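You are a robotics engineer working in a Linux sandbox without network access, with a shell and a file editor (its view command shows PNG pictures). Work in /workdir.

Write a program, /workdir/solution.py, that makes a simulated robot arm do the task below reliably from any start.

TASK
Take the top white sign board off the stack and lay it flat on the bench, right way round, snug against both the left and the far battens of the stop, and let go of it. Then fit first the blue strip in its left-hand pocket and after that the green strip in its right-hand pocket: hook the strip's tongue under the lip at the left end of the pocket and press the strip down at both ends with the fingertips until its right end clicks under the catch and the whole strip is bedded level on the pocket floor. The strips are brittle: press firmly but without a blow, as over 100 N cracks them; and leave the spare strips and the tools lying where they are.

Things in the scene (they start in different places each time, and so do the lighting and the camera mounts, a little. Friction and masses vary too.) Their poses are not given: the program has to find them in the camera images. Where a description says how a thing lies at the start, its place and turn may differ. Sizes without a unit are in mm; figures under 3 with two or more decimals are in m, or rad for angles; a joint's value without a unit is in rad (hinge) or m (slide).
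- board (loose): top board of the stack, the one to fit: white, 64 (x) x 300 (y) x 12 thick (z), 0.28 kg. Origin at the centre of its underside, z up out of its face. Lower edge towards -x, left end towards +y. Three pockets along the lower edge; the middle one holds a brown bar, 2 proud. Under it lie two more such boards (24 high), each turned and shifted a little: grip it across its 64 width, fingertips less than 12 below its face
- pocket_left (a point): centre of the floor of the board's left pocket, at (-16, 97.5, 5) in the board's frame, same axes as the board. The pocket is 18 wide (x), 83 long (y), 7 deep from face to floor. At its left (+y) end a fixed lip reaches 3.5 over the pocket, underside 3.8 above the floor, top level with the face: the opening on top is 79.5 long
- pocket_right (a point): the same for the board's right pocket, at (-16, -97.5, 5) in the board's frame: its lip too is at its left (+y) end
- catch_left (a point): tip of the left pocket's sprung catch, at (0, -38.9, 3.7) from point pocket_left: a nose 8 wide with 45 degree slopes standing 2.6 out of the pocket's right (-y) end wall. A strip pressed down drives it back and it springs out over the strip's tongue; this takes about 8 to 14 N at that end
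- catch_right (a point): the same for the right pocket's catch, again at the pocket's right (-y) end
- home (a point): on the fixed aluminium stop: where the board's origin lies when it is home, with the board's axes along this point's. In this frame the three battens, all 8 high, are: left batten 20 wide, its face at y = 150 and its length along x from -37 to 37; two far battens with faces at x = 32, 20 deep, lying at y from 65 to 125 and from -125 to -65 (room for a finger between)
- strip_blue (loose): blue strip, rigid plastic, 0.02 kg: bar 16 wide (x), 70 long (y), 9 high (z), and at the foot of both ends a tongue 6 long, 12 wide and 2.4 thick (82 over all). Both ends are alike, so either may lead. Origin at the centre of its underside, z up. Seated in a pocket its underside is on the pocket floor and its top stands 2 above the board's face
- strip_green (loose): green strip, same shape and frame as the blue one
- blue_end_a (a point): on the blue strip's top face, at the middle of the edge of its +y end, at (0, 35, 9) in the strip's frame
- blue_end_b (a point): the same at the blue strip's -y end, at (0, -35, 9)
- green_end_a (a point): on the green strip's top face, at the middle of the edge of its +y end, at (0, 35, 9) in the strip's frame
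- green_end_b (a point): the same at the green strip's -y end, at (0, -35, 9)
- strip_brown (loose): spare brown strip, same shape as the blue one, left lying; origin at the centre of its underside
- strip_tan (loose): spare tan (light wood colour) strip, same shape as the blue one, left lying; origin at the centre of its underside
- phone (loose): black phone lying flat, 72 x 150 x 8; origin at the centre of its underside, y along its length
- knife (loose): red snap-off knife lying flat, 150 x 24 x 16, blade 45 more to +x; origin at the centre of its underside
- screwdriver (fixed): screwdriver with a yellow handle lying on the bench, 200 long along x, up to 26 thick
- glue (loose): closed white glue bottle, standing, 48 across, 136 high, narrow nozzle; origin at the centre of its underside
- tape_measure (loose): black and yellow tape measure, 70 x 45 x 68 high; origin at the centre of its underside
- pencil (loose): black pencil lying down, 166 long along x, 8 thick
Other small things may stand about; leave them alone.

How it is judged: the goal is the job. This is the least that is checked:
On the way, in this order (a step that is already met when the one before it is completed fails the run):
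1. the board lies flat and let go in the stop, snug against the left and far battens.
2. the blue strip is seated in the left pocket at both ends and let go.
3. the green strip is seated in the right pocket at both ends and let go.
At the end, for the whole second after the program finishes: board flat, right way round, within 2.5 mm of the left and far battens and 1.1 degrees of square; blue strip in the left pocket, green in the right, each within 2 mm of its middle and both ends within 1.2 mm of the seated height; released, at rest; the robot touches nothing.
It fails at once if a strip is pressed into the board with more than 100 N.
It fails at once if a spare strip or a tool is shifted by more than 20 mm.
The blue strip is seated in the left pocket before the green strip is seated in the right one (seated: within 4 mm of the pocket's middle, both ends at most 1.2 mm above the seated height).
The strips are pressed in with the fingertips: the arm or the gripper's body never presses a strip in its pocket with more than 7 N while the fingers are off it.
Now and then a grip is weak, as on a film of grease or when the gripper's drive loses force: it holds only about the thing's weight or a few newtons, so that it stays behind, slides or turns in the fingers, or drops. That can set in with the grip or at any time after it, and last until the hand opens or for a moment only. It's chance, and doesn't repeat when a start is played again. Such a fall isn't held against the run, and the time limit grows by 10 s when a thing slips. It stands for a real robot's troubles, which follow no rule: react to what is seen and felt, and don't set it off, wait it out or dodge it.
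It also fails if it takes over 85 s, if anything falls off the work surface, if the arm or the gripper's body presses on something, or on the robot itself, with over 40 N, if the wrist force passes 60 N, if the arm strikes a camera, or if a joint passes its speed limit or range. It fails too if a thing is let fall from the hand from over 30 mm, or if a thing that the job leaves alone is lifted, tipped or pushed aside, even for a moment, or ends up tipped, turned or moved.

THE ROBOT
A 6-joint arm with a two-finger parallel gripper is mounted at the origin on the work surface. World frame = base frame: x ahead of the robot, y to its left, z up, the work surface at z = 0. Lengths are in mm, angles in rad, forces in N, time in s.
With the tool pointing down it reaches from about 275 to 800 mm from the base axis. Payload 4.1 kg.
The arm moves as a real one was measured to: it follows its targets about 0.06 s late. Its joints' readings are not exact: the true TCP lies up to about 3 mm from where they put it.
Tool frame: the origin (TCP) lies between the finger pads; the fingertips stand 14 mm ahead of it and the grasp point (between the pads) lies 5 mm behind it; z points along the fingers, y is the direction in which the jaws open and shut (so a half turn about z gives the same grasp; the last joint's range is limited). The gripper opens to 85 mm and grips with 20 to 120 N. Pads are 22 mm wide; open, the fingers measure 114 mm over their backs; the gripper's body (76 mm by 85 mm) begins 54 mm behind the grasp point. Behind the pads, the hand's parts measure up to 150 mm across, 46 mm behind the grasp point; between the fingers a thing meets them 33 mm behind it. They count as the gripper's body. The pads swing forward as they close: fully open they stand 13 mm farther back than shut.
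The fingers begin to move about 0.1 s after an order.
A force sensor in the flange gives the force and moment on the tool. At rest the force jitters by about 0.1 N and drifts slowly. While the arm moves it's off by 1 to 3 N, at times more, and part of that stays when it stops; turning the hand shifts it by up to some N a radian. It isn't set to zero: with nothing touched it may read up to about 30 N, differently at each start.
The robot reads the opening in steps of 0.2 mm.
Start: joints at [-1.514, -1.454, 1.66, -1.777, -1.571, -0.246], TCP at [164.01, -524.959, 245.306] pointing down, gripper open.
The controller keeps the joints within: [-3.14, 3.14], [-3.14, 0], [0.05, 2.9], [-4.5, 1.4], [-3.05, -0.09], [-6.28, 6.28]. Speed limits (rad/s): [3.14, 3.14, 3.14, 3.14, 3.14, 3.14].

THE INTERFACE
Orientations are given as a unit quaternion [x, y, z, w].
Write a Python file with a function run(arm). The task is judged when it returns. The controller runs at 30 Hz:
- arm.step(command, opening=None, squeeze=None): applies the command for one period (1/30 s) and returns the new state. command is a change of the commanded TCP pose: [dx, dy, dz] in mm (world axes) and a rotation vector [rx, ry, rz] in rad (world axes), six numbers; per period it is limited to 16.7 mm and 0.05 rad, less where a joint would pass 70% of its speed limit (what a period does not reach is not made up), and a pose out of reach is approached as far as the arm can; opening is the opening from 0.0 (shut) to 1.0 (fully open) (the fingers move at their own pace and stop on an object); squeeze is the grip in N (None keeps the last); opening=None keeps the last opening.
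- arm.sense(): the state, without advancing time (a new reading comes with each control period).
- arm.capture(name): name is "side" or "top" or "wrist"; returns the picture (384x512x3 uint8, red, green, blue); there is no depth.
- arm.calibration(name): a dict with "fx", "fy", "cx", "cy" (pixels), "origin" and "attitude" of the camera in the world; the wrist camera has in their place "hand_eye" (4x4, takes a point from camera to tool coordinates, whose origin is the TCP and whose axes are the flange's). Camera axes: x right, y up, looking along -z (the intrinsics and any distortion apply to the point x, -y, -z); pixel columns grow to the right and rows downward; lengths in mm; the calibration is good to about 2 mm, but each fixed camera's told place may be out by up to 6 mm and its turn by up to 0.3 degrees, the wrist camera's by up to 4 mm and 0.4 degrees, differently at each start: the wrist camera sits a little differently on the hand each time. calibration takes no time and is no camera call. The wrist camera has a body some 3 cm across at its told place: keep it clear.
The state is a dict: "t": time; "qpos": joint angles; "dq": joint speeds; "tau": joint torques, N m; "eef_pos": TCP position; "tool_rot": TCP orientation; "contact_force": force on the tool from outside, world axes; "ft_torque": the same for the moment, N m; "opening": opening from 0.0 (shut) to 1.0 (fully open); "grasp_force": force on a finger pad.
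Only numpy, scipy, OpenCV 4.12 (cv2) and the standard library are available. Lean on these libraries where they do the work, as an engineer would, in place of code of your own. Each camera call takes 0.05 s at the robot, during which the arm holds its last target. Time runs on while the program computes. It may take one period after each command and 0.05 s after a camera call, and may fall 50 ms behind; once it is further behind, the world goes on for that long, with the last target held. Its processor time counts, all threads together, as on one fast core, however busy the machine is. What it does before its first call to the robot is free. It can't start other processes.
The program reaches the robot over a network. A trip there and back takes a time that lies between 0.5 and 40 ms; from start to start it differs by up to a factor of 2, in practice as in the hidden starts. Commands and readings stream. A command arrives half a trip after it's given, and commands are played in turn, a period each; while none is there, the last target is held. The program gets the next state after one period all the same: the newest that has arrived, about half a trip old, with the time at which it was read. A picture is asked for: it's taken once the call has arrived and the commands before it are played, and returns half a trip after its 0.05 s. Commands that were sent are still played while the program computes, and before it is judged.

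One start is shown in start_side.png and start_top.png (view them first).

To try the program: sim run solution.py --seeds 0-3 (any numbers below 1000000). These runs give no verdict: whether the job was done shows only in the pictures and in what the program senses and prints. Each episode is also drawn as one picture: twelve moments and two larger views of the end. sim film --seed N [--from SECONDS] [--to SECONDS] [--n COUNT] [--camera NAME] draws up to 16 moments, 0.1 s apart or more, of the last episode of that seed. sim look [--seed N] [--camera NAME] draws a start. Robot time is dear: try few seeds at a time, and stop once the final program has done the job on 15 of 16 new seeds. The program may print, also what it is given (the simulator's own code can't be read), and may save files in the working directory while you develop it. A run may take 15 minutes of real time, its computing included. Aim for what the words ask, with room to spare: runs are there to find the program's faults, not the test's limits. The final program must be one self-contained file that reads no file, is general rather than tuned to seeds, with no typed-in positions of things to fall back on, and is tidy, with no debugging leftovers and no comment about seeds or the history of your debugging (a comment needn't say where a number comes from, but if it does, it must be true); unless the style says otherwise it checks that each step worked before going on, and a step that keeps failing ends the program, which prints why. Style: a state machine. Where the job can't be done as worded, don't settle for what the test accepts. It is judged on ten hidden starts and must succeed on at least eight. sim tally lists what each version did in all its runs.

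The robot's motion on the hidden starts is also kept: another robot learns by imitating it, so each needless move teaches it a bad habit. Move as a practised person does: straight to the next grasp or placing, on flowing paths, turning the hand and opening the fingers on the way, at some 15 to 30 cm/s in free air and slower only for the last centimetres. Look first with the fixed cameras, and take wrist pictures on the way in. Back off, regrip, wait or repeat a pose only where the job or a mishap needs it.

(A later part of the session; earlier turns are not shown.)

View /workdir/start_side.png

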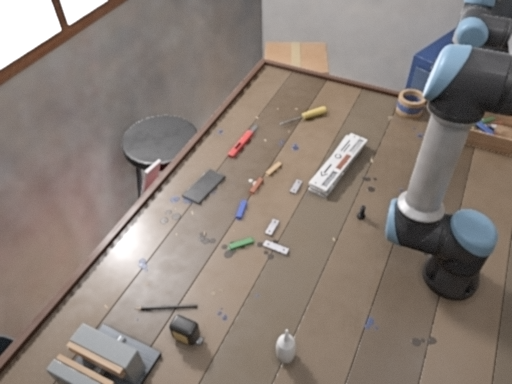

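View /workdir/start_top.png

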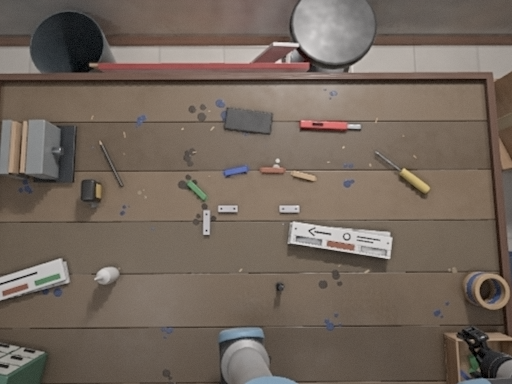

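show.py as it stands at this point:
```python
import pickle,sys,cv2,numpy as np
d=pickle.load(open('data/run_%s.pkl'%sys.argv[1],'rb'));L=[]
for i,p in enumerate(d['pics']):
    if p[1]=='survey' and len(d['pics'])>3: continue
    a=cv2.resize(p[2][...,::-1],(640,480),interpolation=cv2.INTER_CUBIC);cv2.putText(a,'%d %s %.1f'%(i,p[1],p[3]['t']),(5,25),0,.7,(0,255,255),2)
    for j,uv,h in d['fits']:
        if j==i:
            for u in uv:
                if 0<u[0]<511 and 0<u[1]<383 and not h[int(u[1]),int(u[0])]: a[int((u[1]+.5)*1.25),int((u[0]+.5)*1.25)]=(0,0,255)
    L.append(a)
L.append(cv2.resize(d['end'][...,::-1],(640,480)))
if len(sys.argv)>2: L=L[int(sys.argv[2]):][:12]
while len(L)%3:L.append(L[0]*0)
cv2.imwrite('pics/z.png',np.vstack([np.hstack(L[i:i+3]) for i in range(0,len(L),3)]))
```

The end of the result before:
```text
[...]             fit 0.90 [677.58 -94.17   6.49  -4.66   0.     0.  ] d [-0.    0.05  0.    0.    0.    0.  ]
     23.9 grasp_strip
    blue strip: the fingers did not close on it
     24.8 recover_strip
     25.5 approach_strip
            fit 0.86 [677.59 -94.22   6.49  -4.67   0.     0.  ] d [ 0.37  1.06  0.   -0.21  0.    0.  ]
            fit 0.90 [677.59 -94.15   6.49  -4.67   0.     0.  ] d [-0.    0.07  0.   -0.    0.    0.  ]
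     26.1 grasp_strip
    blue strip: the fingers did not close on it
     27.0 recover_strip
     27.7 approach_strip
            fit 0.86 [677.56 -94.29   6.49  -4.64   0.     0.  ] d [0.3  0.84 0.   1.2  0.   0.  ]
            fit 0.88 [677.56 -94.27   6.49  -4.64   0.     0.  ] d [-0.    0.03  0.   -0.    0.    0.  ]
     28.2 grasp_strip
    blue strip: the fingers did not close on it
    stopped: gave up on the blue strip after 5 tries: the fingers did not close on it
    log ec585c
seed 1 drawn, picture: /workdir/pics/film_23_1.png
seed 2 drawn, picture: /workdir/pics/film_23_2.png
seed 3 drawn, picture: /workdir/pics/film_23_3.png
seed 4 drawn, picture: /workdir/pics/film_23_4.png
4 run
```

```bash
cd /workdir; python3 show.py ec585c 0
```

View /workdir/pics/z.png

View /workdir/pics/film_23_4.png

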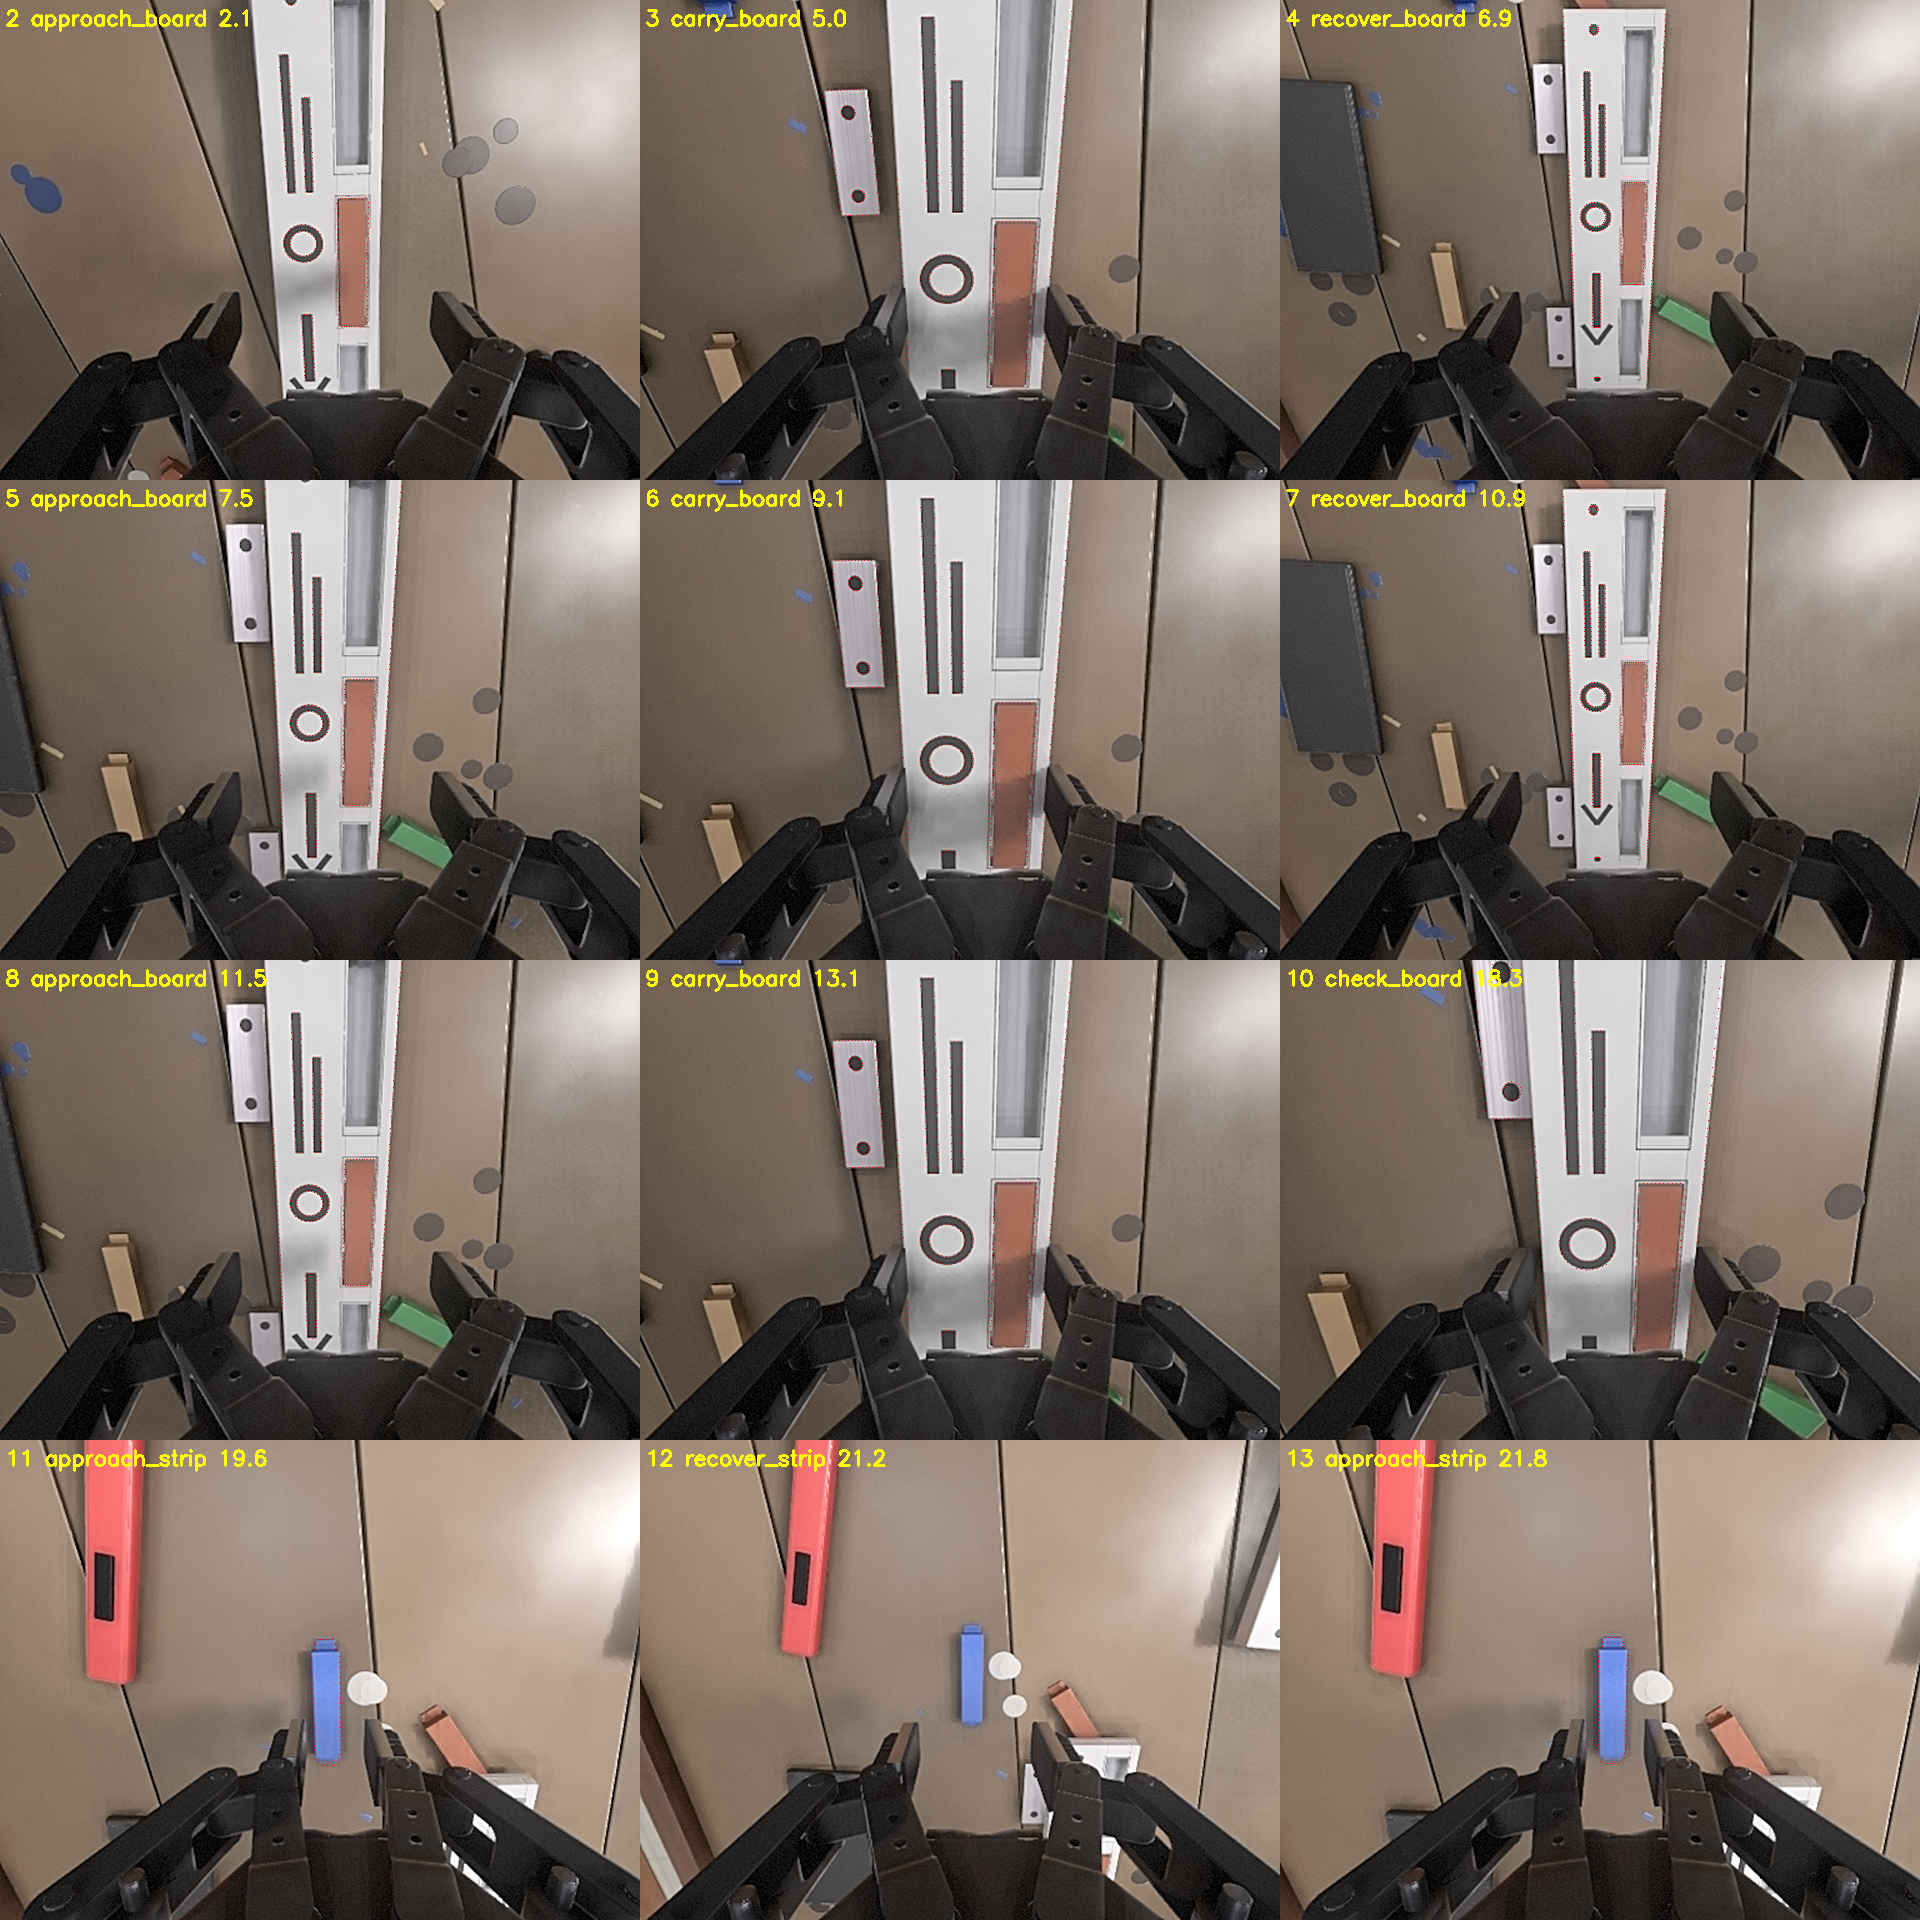

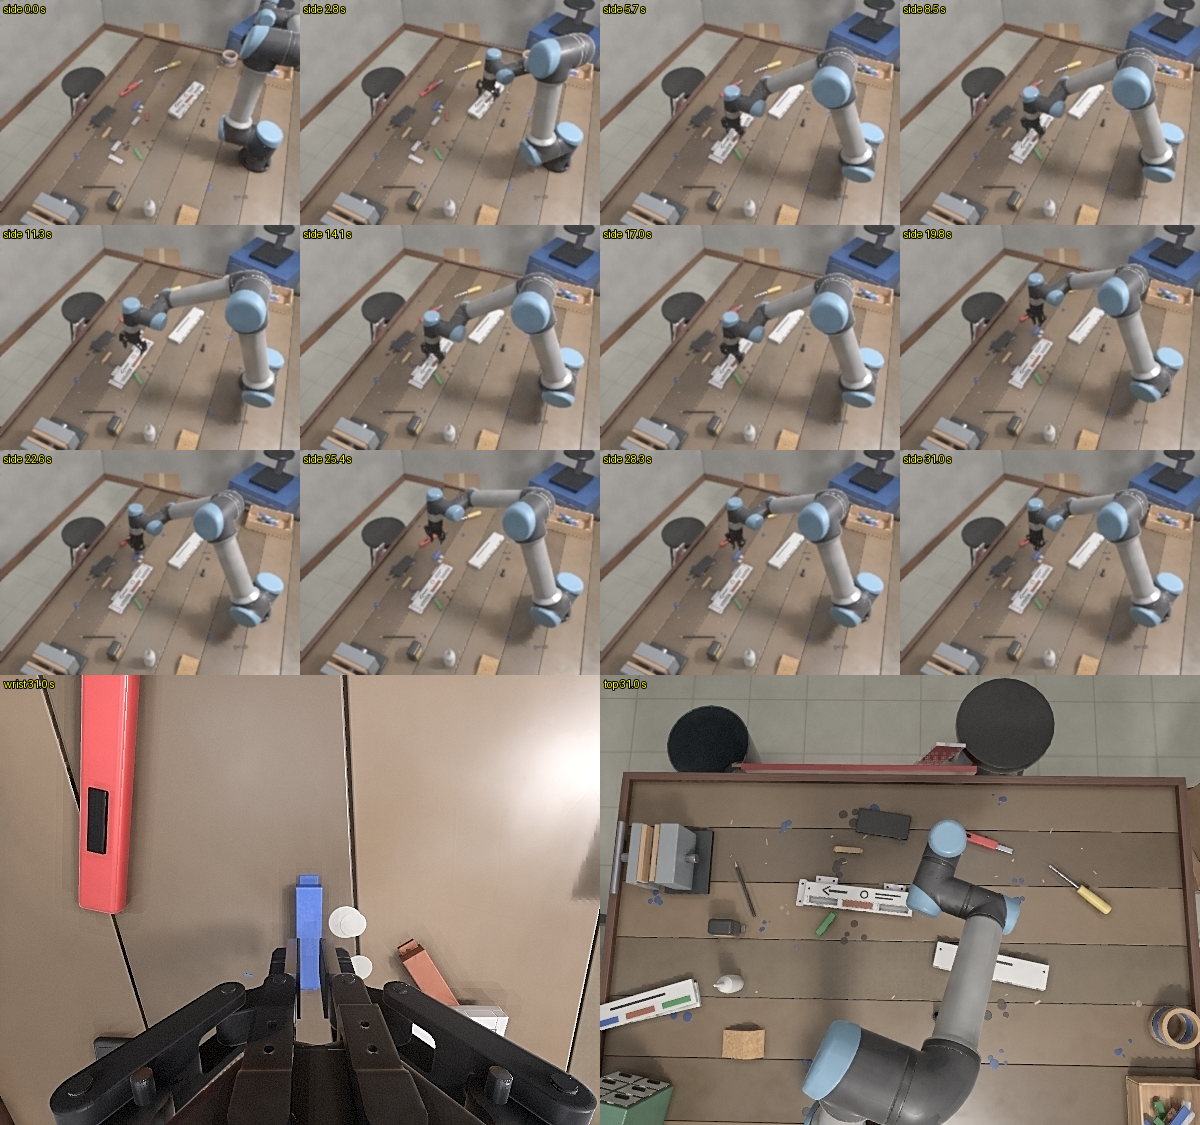

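```bash
cd /workdir; cat > tr.py <<'E'
import pickle,sys,numpy as np
np.set_printoptions(precision=2,suppress=True,linewidth=200)
d=pickle.load(open('data/run_%s.pkl'%sys.argv[1],'rb'));a,b=map(float,sys.argv[2:4]);k=int(sys.argv[4]) if len(sys.argv)>4 else 1
for st,sub,c,o,r in d['log'][::k]:
    if a<=r['t']<=b: print('%.2f'%r['t'],st,sub,r['eef_pos'],r['contact_force'],r['ft_torque'],'%.1f %.1f'%(r['opening']*85,r['grasp_force']))
E
python3 tr.py 047903 9.6 16.5 4; echo; python3 tr.py a897bd 10.3 16.5 4; python3 show.py 047903
```

```bash
cd /workdir; mkdir -p looks; time (for s in $(seq 100 179); do f=$(sim look --seed $s --camera top | awk '{print $2}'); mv $f looks/$s.png; done); ls looks | wc -l
```

```text
9.69 grasp_strip  [617.81 232.42  18.02] [ 0.2  -1.16 -6.53] [ 0.04 -0.08  0.01] 28.1 0.0
9.82 grasp_strip  [618.   232.47  17.86] [ 0.05 -0.98 -5.65] [ 0.04 -0.08  0.01] 25.6 0.0
9.96 grasp_strip  [618.17 232.51  18.17] [ 0.07 -1.07 -4.31] [ 0.06 -0.14  0.02] 13.4 59.9
10.09 carry_strip  [617.74 232.41  21.85] [ 0.74 -1.52 -7.65] [ 0.04 -0.09  0.02] 13.4 59.7
10.22 carry_strip  [616.48 232.37  40.81] [ 3.18 -1.66 -5.78] [ 0.04 -0.5   0.02] 14.5 33.0
10.36 carry_strip  [592.17 232.07  50.47] [ 0.48 -2.26 -5.76] [ 0.06 -0.05  0.02] 14.7 29.9
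10.49 carry_strip  [559.79 231.8   49.97] [-0.53 -1.92 -6.12] [ 0.11 -0.05  0.03] 14.7 29.9
10.62 carry_strip  [528.02 231.43  49.95] [ 0.61 -1.46 -6.39] [ 0.13 -0.05  0.03] 14.7 29.9
10.76 carry_strip  [496.26 231.05  49.94] [ 0.09 -1.22 -6.39] [ 0.16 -0.06  0.04] 14.7 29.9
10.89 carry_strip  [464.54 230.68  49.95] [ 0.03 -2.09 -4.76] [ 0.19 -0.07  0.03] 14.7 29.9
11.03 carry_strip  [432.89 230.31  49.92] [-1.29 -2.04 -5.44] [ 0.22 -0.    0.03] 14.7 29.9
11.16 carry_strip  [408.08 230.07  49.96] [-1.06 -1.82 -5.65] [0.24 0.05 0.01] 14.7 29.9
11.29 carry_strip  [396.91 229.94  49.98] [-1.36 -1.76 -5.5 ] [0.26 0.03 0.01] 14.7 29.9
11.48 hook_strip  [396.18 229.85  49.76] [-0.45 -2.56 -5.38] [ 0.24 -0.11  0.04] 14.7 29.9
11.62 hook_strip  [396.55 229.7   45.28] [-0.52 -1.65 -5.89] [ 0.25 -0.11  0.04] 14.7 29.9
11.75 hook_strip  [396.81 229.57  39.23] [-0.02 -1.93 -5.21] [ 0.25 -0.11  0.03] 14.7 29.9
11.88 hook_strip  [396.83 229.53  33.5 ] [-0.54 -2.48 -6.05] [ 0.26 -0.12  0.03] 14.7 29.9
12.02 hook_strip push [396.78 229.52  31.82] [-0.51 -2.17 -5.44] [ 0.25 -0.1   0.03] 14.7 29.9
12.15 hook_strip push [396.86 229.57  31.25] [-0.47 -1.78 -5.56] [ 0.24 -0.11  0.04] 14.7 29.9
12.28 hook_strip push [396.85 229.56  30.45] [-0.47 -2.26 -5.58] [ 0.25 -0.11  0.03] 14.7 29.9
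12.42 hook_strip push [396.85 229.56  29.65] [-0.36 -2.28 -5.58] [ 0.26 -0.12  0.04] 14.7 29.9
12.55 hook_strip push [396.88 229.56  28.87] [-0.54 -2.62 -5.44] [ 0.23 -0.11  0.05] 14.7 29.8
12.68 hook_strip push [396.87 229.58  28.07] [-0.99 -2.76 -4.84] [ 0.19 -0.09  0.05] 14.7 29.5
12.82 hook_strip push [396.95 230.66  27.33] [-1.04 -2.37 -5.16] [ 0.23 -0.11  0.03] 14.7 29.3
12.95 hook_strip push [397.07 232.01  27.34] [-0.43 -2.73 -5.35] [ 0.23 -0.12  0.03] 14.7 29.3
13.08 hook_strip push [397.19 233.32  27.34] [-0.39 -2.54 -5.88] [ 0.23 -0.11  0.03] 14.7 29.3
13.22 hook_strip push [397.32 234.67  27.36] [-0.95 -2.58 -5.73] [ 0.23 -0.1   0.05] 14.7 29.3
13.35 hook_strip push [397.44 235.98  27.37] [-0.74 -2.65 -5.91] [ 0.23 -0.11  0.04] 14.7 29.3
13.48 hook_strip push [397.53 236.8   27.36] [-1.14 -4.46 -5.06] [-0.22 -0.1   0.04] 14.7 29.2
13.62 hook_strip push [397.54 236.98  27.36] [-0.83 -4.11 -5.13] [-0.2  -0.11  0.04] 14.7 29.2
13.75 hook_strip push [397.55 237.17  27.34] [-0.76 -3.9  -5.24] [-0.2  -0.11  0.04] 14.7 29.1
13.88 hook_strip push [397.58 237.65  27.35] [-0.37 -4.01 -5.52] [-0.2  -0.1   0.03] 14.7 29.1
14.02 hook_strip push [397.61 237.86  27.35] [-0.6  -4.37 -5.6 ] [-0.19 -0.12  0.04] 14.7 29.0
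14.15 hook_strip push [397.65 238.29  27.35] [-0.31 -3.95 -5.39] [-0.21 -0.1   0.03] 14.7 29.0
14.28 hook_strip  [397.69 238.84  27.35] [-0.44 -3.71 -5.65] [-0.19 -0.11  0.04] 14.7 28.9
14.42 hook_strip  [397.71 238.69  26.93] [-1.   -3.83 -1.95] [-0.36  0.15  0.03] 14.7 31.0
14.55 hook_strip  [398.03 238.4   26.84] [-1.04 -2.04 -1.15] [ 0.09 -0.03  0.03] 14.7 31.6
14.68 hook_strip  [397.99 238.55  26.87] [-0.24 -2.08 -5.45] [ 0.2  -0.15  0.04] 21.8 0.1
14.82 press_strip  [397.63 238.44  28.49] [-1.   -2.52 -7.14] [ 0.24 -0.12  0.04] 25.0 0.0
14.95 press_strip  [397.78 236.38  38.87] [-0.75 -1.19 -4.76] [ 0.3  -0.14  0.05] 22.5 0.0
15.08 press_strip  [396.89 228.    41.34] [-1.33 -1.81 -5.7 ] [ 0.11 -0.11  0.03] 3.1 0.0
15.22 press_strip  [396.04 219.36  41.03] [-0.26 -1.3  -6.39] [ 0.03 -0.09  0.02] 0.0 0.0
15.35 press_strip  [395.45 213.23  40.74] [-0.87 -2.68 -5.93] [-0.14 -0.08  0.03] 0.0 0.0
15.48 press_strip  [395.59 213.12  38.05] [-1.02 -2.04 -4.62] [-0.01 -0.07  0.04] 0.0 0.0
15.62 press_strip push [395.39 213.17  33.68] [-0.68 -2.15 -5.94] [-0.01 -0.09  0.03] 0.0 0.0
15.75 press_strip push [395.44 213.21  32.44] [-1.17 -2.19 -5.78] [-0.01 -0.09  0.04] 0.0 0.0
15.88 press_strip push [395.61 213.19  31.44] [-1.   -2.48 -1.79] [-0.25  0.01  0.02] 0.0 1.9
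16.02 press_strip push [395.74 213.14  30.8 ] [-1.31 -3.94  0.87] [-0.46  0.05  0.04] 0.0 2.8
16.15 press_strip push [395.51 213.19  29.88] [-0.8  -2.21 -5.58] [-0.01 -0.08  0.03] 0.0 0.0
16.28 press_strip push [395.48 213.2   28.65] [-0.1  -2.44 -5.99] [ 0.   -0.09  0.05] 0.0 0.0
16.42 press_strip push [395.57 213.2   27.55] [-3.53 -3.63  6.75] [-0.41  0.76  0.04] 0.0 6.3

10.35 grasp_strip  [518.24 -50.14  17.48] [ 1.67 -0.55  0.06] [-0.01 -0.02  0.01] 28.1 0.0
10.48 grasp_strip  [518.45 -50.21  17.81] [ 1.73 -0.34  2.72] [ 0.01 -0.08  0.01] 13.4 60.1
10.62 carry_strip  [518.12 -50.12  19.4 ] [ 1.64 -0.68 -1.69] [-0.01 -0.03  0.02] 13.4 59.1
10.75 carry_strip  [517.89 -49.97  34.59] [ 3.38 -0.97 -2.11] [-0.16 -0.15  0.01] 13.4 59.1
10.88 carry_strip  [507.02 -34.15  50.09] [ 2.19 -0.47  0.36] [-0.06 -0.07  0.01] 13.4 59.1
11.02 carry_strip  [485.66  -5.06  49.67] [ 2.22 -0.47  0.06] [ 0.07 -0.    0.03] 13.4 59.1
11.15 carry_strip  [465.    23.55  49.6 ] [ 2.44 -1.05 -0.64] [0.1  0.   0.02] 13.4 59.1
11.28 carry_strip  [444.36  52.08  49.58] [ 1.87 -0.99 -0.86] [0.14 0.01 0.02] 13.4 59.1
11.42 carry_strip  [423.86  80.42  49.57] [ 2.21  0.21 -0.25] [0.3  0.06 0.02] 13.4 59.1
11.55 carry_strip  [408.19 102.12  49.59] [1.78 0.41 0.06] [0.39 0.08 0.01] 13.4 59.1
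11.68 carry_strip  [401.38 111.58  49.62] [ 1.59  0.33 -0.84] [0.39 0.08 0.02] 13.4 59.1
11.88 hook_strip  [401.06 112.05  49.37] [ 2.33 -0.57  0.1 ] [ 0.25 -0.02  0.02] 13.4 59.1
12.02 hook_strip  [401.59 111.86  44.96] [ 1.93 -0.48 -0.08] [ 0.25 -0.01  0.02] 13.4 59.1
12.15 hook_strip  [401.94 111.74  38.89] [ 2.21 -0.49 -0.05] [ 0.26 -0.02  0.03] 13.4 59.1
12.28 hook_strip  [401.95 111.71  33.1 ] [ 2.37 -0.31 -0.18] [ 0.26 -0.02  0.03] 13.4 59.1
12.42 hook_strip push [401.94 111.74  31.48] [ 2.22 -0.56  0.23] [ 0.24 -0.01  0.02] 13.4 59.1
12.55 hook_strip push [402.01 111.72  30.91] [ 1.81 -0.36  0.03] [ 0.25 -0.01  0.03] 13.4 59.1
12.68 hook_strip push [401.99 111.72  30.09] [ 2.12 -0.53 -0.31] [ 0.25 -0.02  0.02] 13.4 59.1
12.82 hook_strip push [402.02 111.72  29.31] [ 1.79 -0.46  0.81] [0.18 0.03 0.02] 13.4 59.2
12.95 hook_strip push [402.11 111.72  28.71] [ 1.99 -1.27  2.14] [0.01 0.04 0.03] 13.4 59.4
13.08 hook_strip push [402.13 112.79  28.73] [ 1.96 -1.07  2.24] [ 0.05 -0.02  0.02] 13.4 59.4
13.22 hook_strip push [402.09 114.13  28.74] [ 2.22 -1.57  2.54] [ 0.04 -0.03  0.02] 13.4 59.4
13.35 hook_strip push [402.04 115.46  28.75] [ 2.25 -1.45  2.28] [ 0.05 -0.02  0.03] 13.4 59.4
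13.48 hook_strip push [401.99 116.81  28.74] [ 2.54 -1.41  2.55] [ 0.05 -0.03  0.02] 13.4 59.4
13.62 hook_strip push [401.94 118.13  28.74] [ 2.44 -1.38  1.9 ] [ 0.05 -0.02  0.02] 13.4 59.4
13.75 hook_strip push [401.92 119.15  28.79] [ 1.47 -7.18  3.94] [-1.54  0.1   0.01] 13.4 59.4
13.88 hook_strip  [401.97 119.08  28.56] [ 1.63 -7.7   3.86] [-1.77  0.12  0.02] 13.4 59.4
14.02 hook_strip  [401.98 118.66  27.8 ] [ 2.01 -6.69  3.8 ] [-1.54  0.11  0.02] 13.4 59.4
14.15 hook_strip  [401.97 118.25  27.01] [ 1.4  -6.1   3.43] [-1.38  0.09  0.01] 13.4 59.4
14.28 hook_strip  [401.99 118.09  26.74] [ 1.04 -5.4   5.64] [-1.23  0.36  0.02] 13.4 60.8
14.42 hook_strip  [401.83 118.51  26.56] [ 2.33 -0.95  0.22] [ 0.16 -0.    0.03] 24.3 0.0
14.55 press_strip  [401.51 118.54  30.54] [ 1.71 -0.26 -1.42] [ 0.22 -0.    0.01] 25.0 0.0
14.68 press_strip  [402.04 114.31  40.1 ] [1.91 0.13 0.42] [ 0.19 -0.03  0.01] 17.8 0.0
14.82 press_strip  [402.3  104.86  40.95] [ 1.94 -0.48  0.38] [ 0.06 -0.02  0.02] 0.2 0.0
14.95 press_strip  [402.57  96.46  40.5 ] [ 2.24 -1.17 -0.03] [-0.18 -0.04  0.02] 0.0 0.0
15.08 press_strip  [402.74  95.12  38.92] [ 1.64 -0.93  0.33] [-0.02 -0.02  0.01] 0.0 0.0
15.22 press_strip push [402.54  95.3   33.93] [ 2.14 -0.58  0.21] [-0.01 -0.03  0.02] 0.0 0.0
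15.35 press_strip push [402.57  95.32  32.36] [ 2.26 -0.34  0.33] [-0.01 -0.02  0.02] 0.0 0.0
15.48 press_strip push [402.71  95.3   31.36] [ 2.04 -0.66  4.12] [-0.09  0.08  0.02] 0.0 2.1
15.62 press_strip push [402.86  95.27  30.75] [ 1.93 -0.75  6.69] [-0.17  0.1   0.02] 0.0 3.1
15.75 press_strip push [402.65  95.32  29.94] [ 3.02 -0.44  0.39] [-0.01 -0.02  0.02] 0.0 0.0
15.88 press_strip push [402.61  95.33  28.77] [ 2.42 -0.63  0.45] [-0.01 -0.02  0.02] 0.0 0.0
16.02 press_strip push [402.58  95.32  27.55] [ 0.26 -0.86  7.47] [-0.02  0.42  0.02] 0.0 4.1
16.15 press_strip  [403.06  95.3   27.44] [-3.49 -0.25 19.04] [0.1  1.6  0.06] 0.0 9.6
16.28 press_strip  [402.5   98.45  32.33] [ 2.82 -3.2   1.7 ] [-0.31 -0.04  0.02] 0.0 0.0
16.42 press_strip  [401.91 118.02  33.52] [ 0.99 -1.07  0.75] [-0.02 -0.02  0.02] 0.0 0.0
```

```text
80

real	3m53.330s
user	0m3.431s
sys	0m1.023s
```

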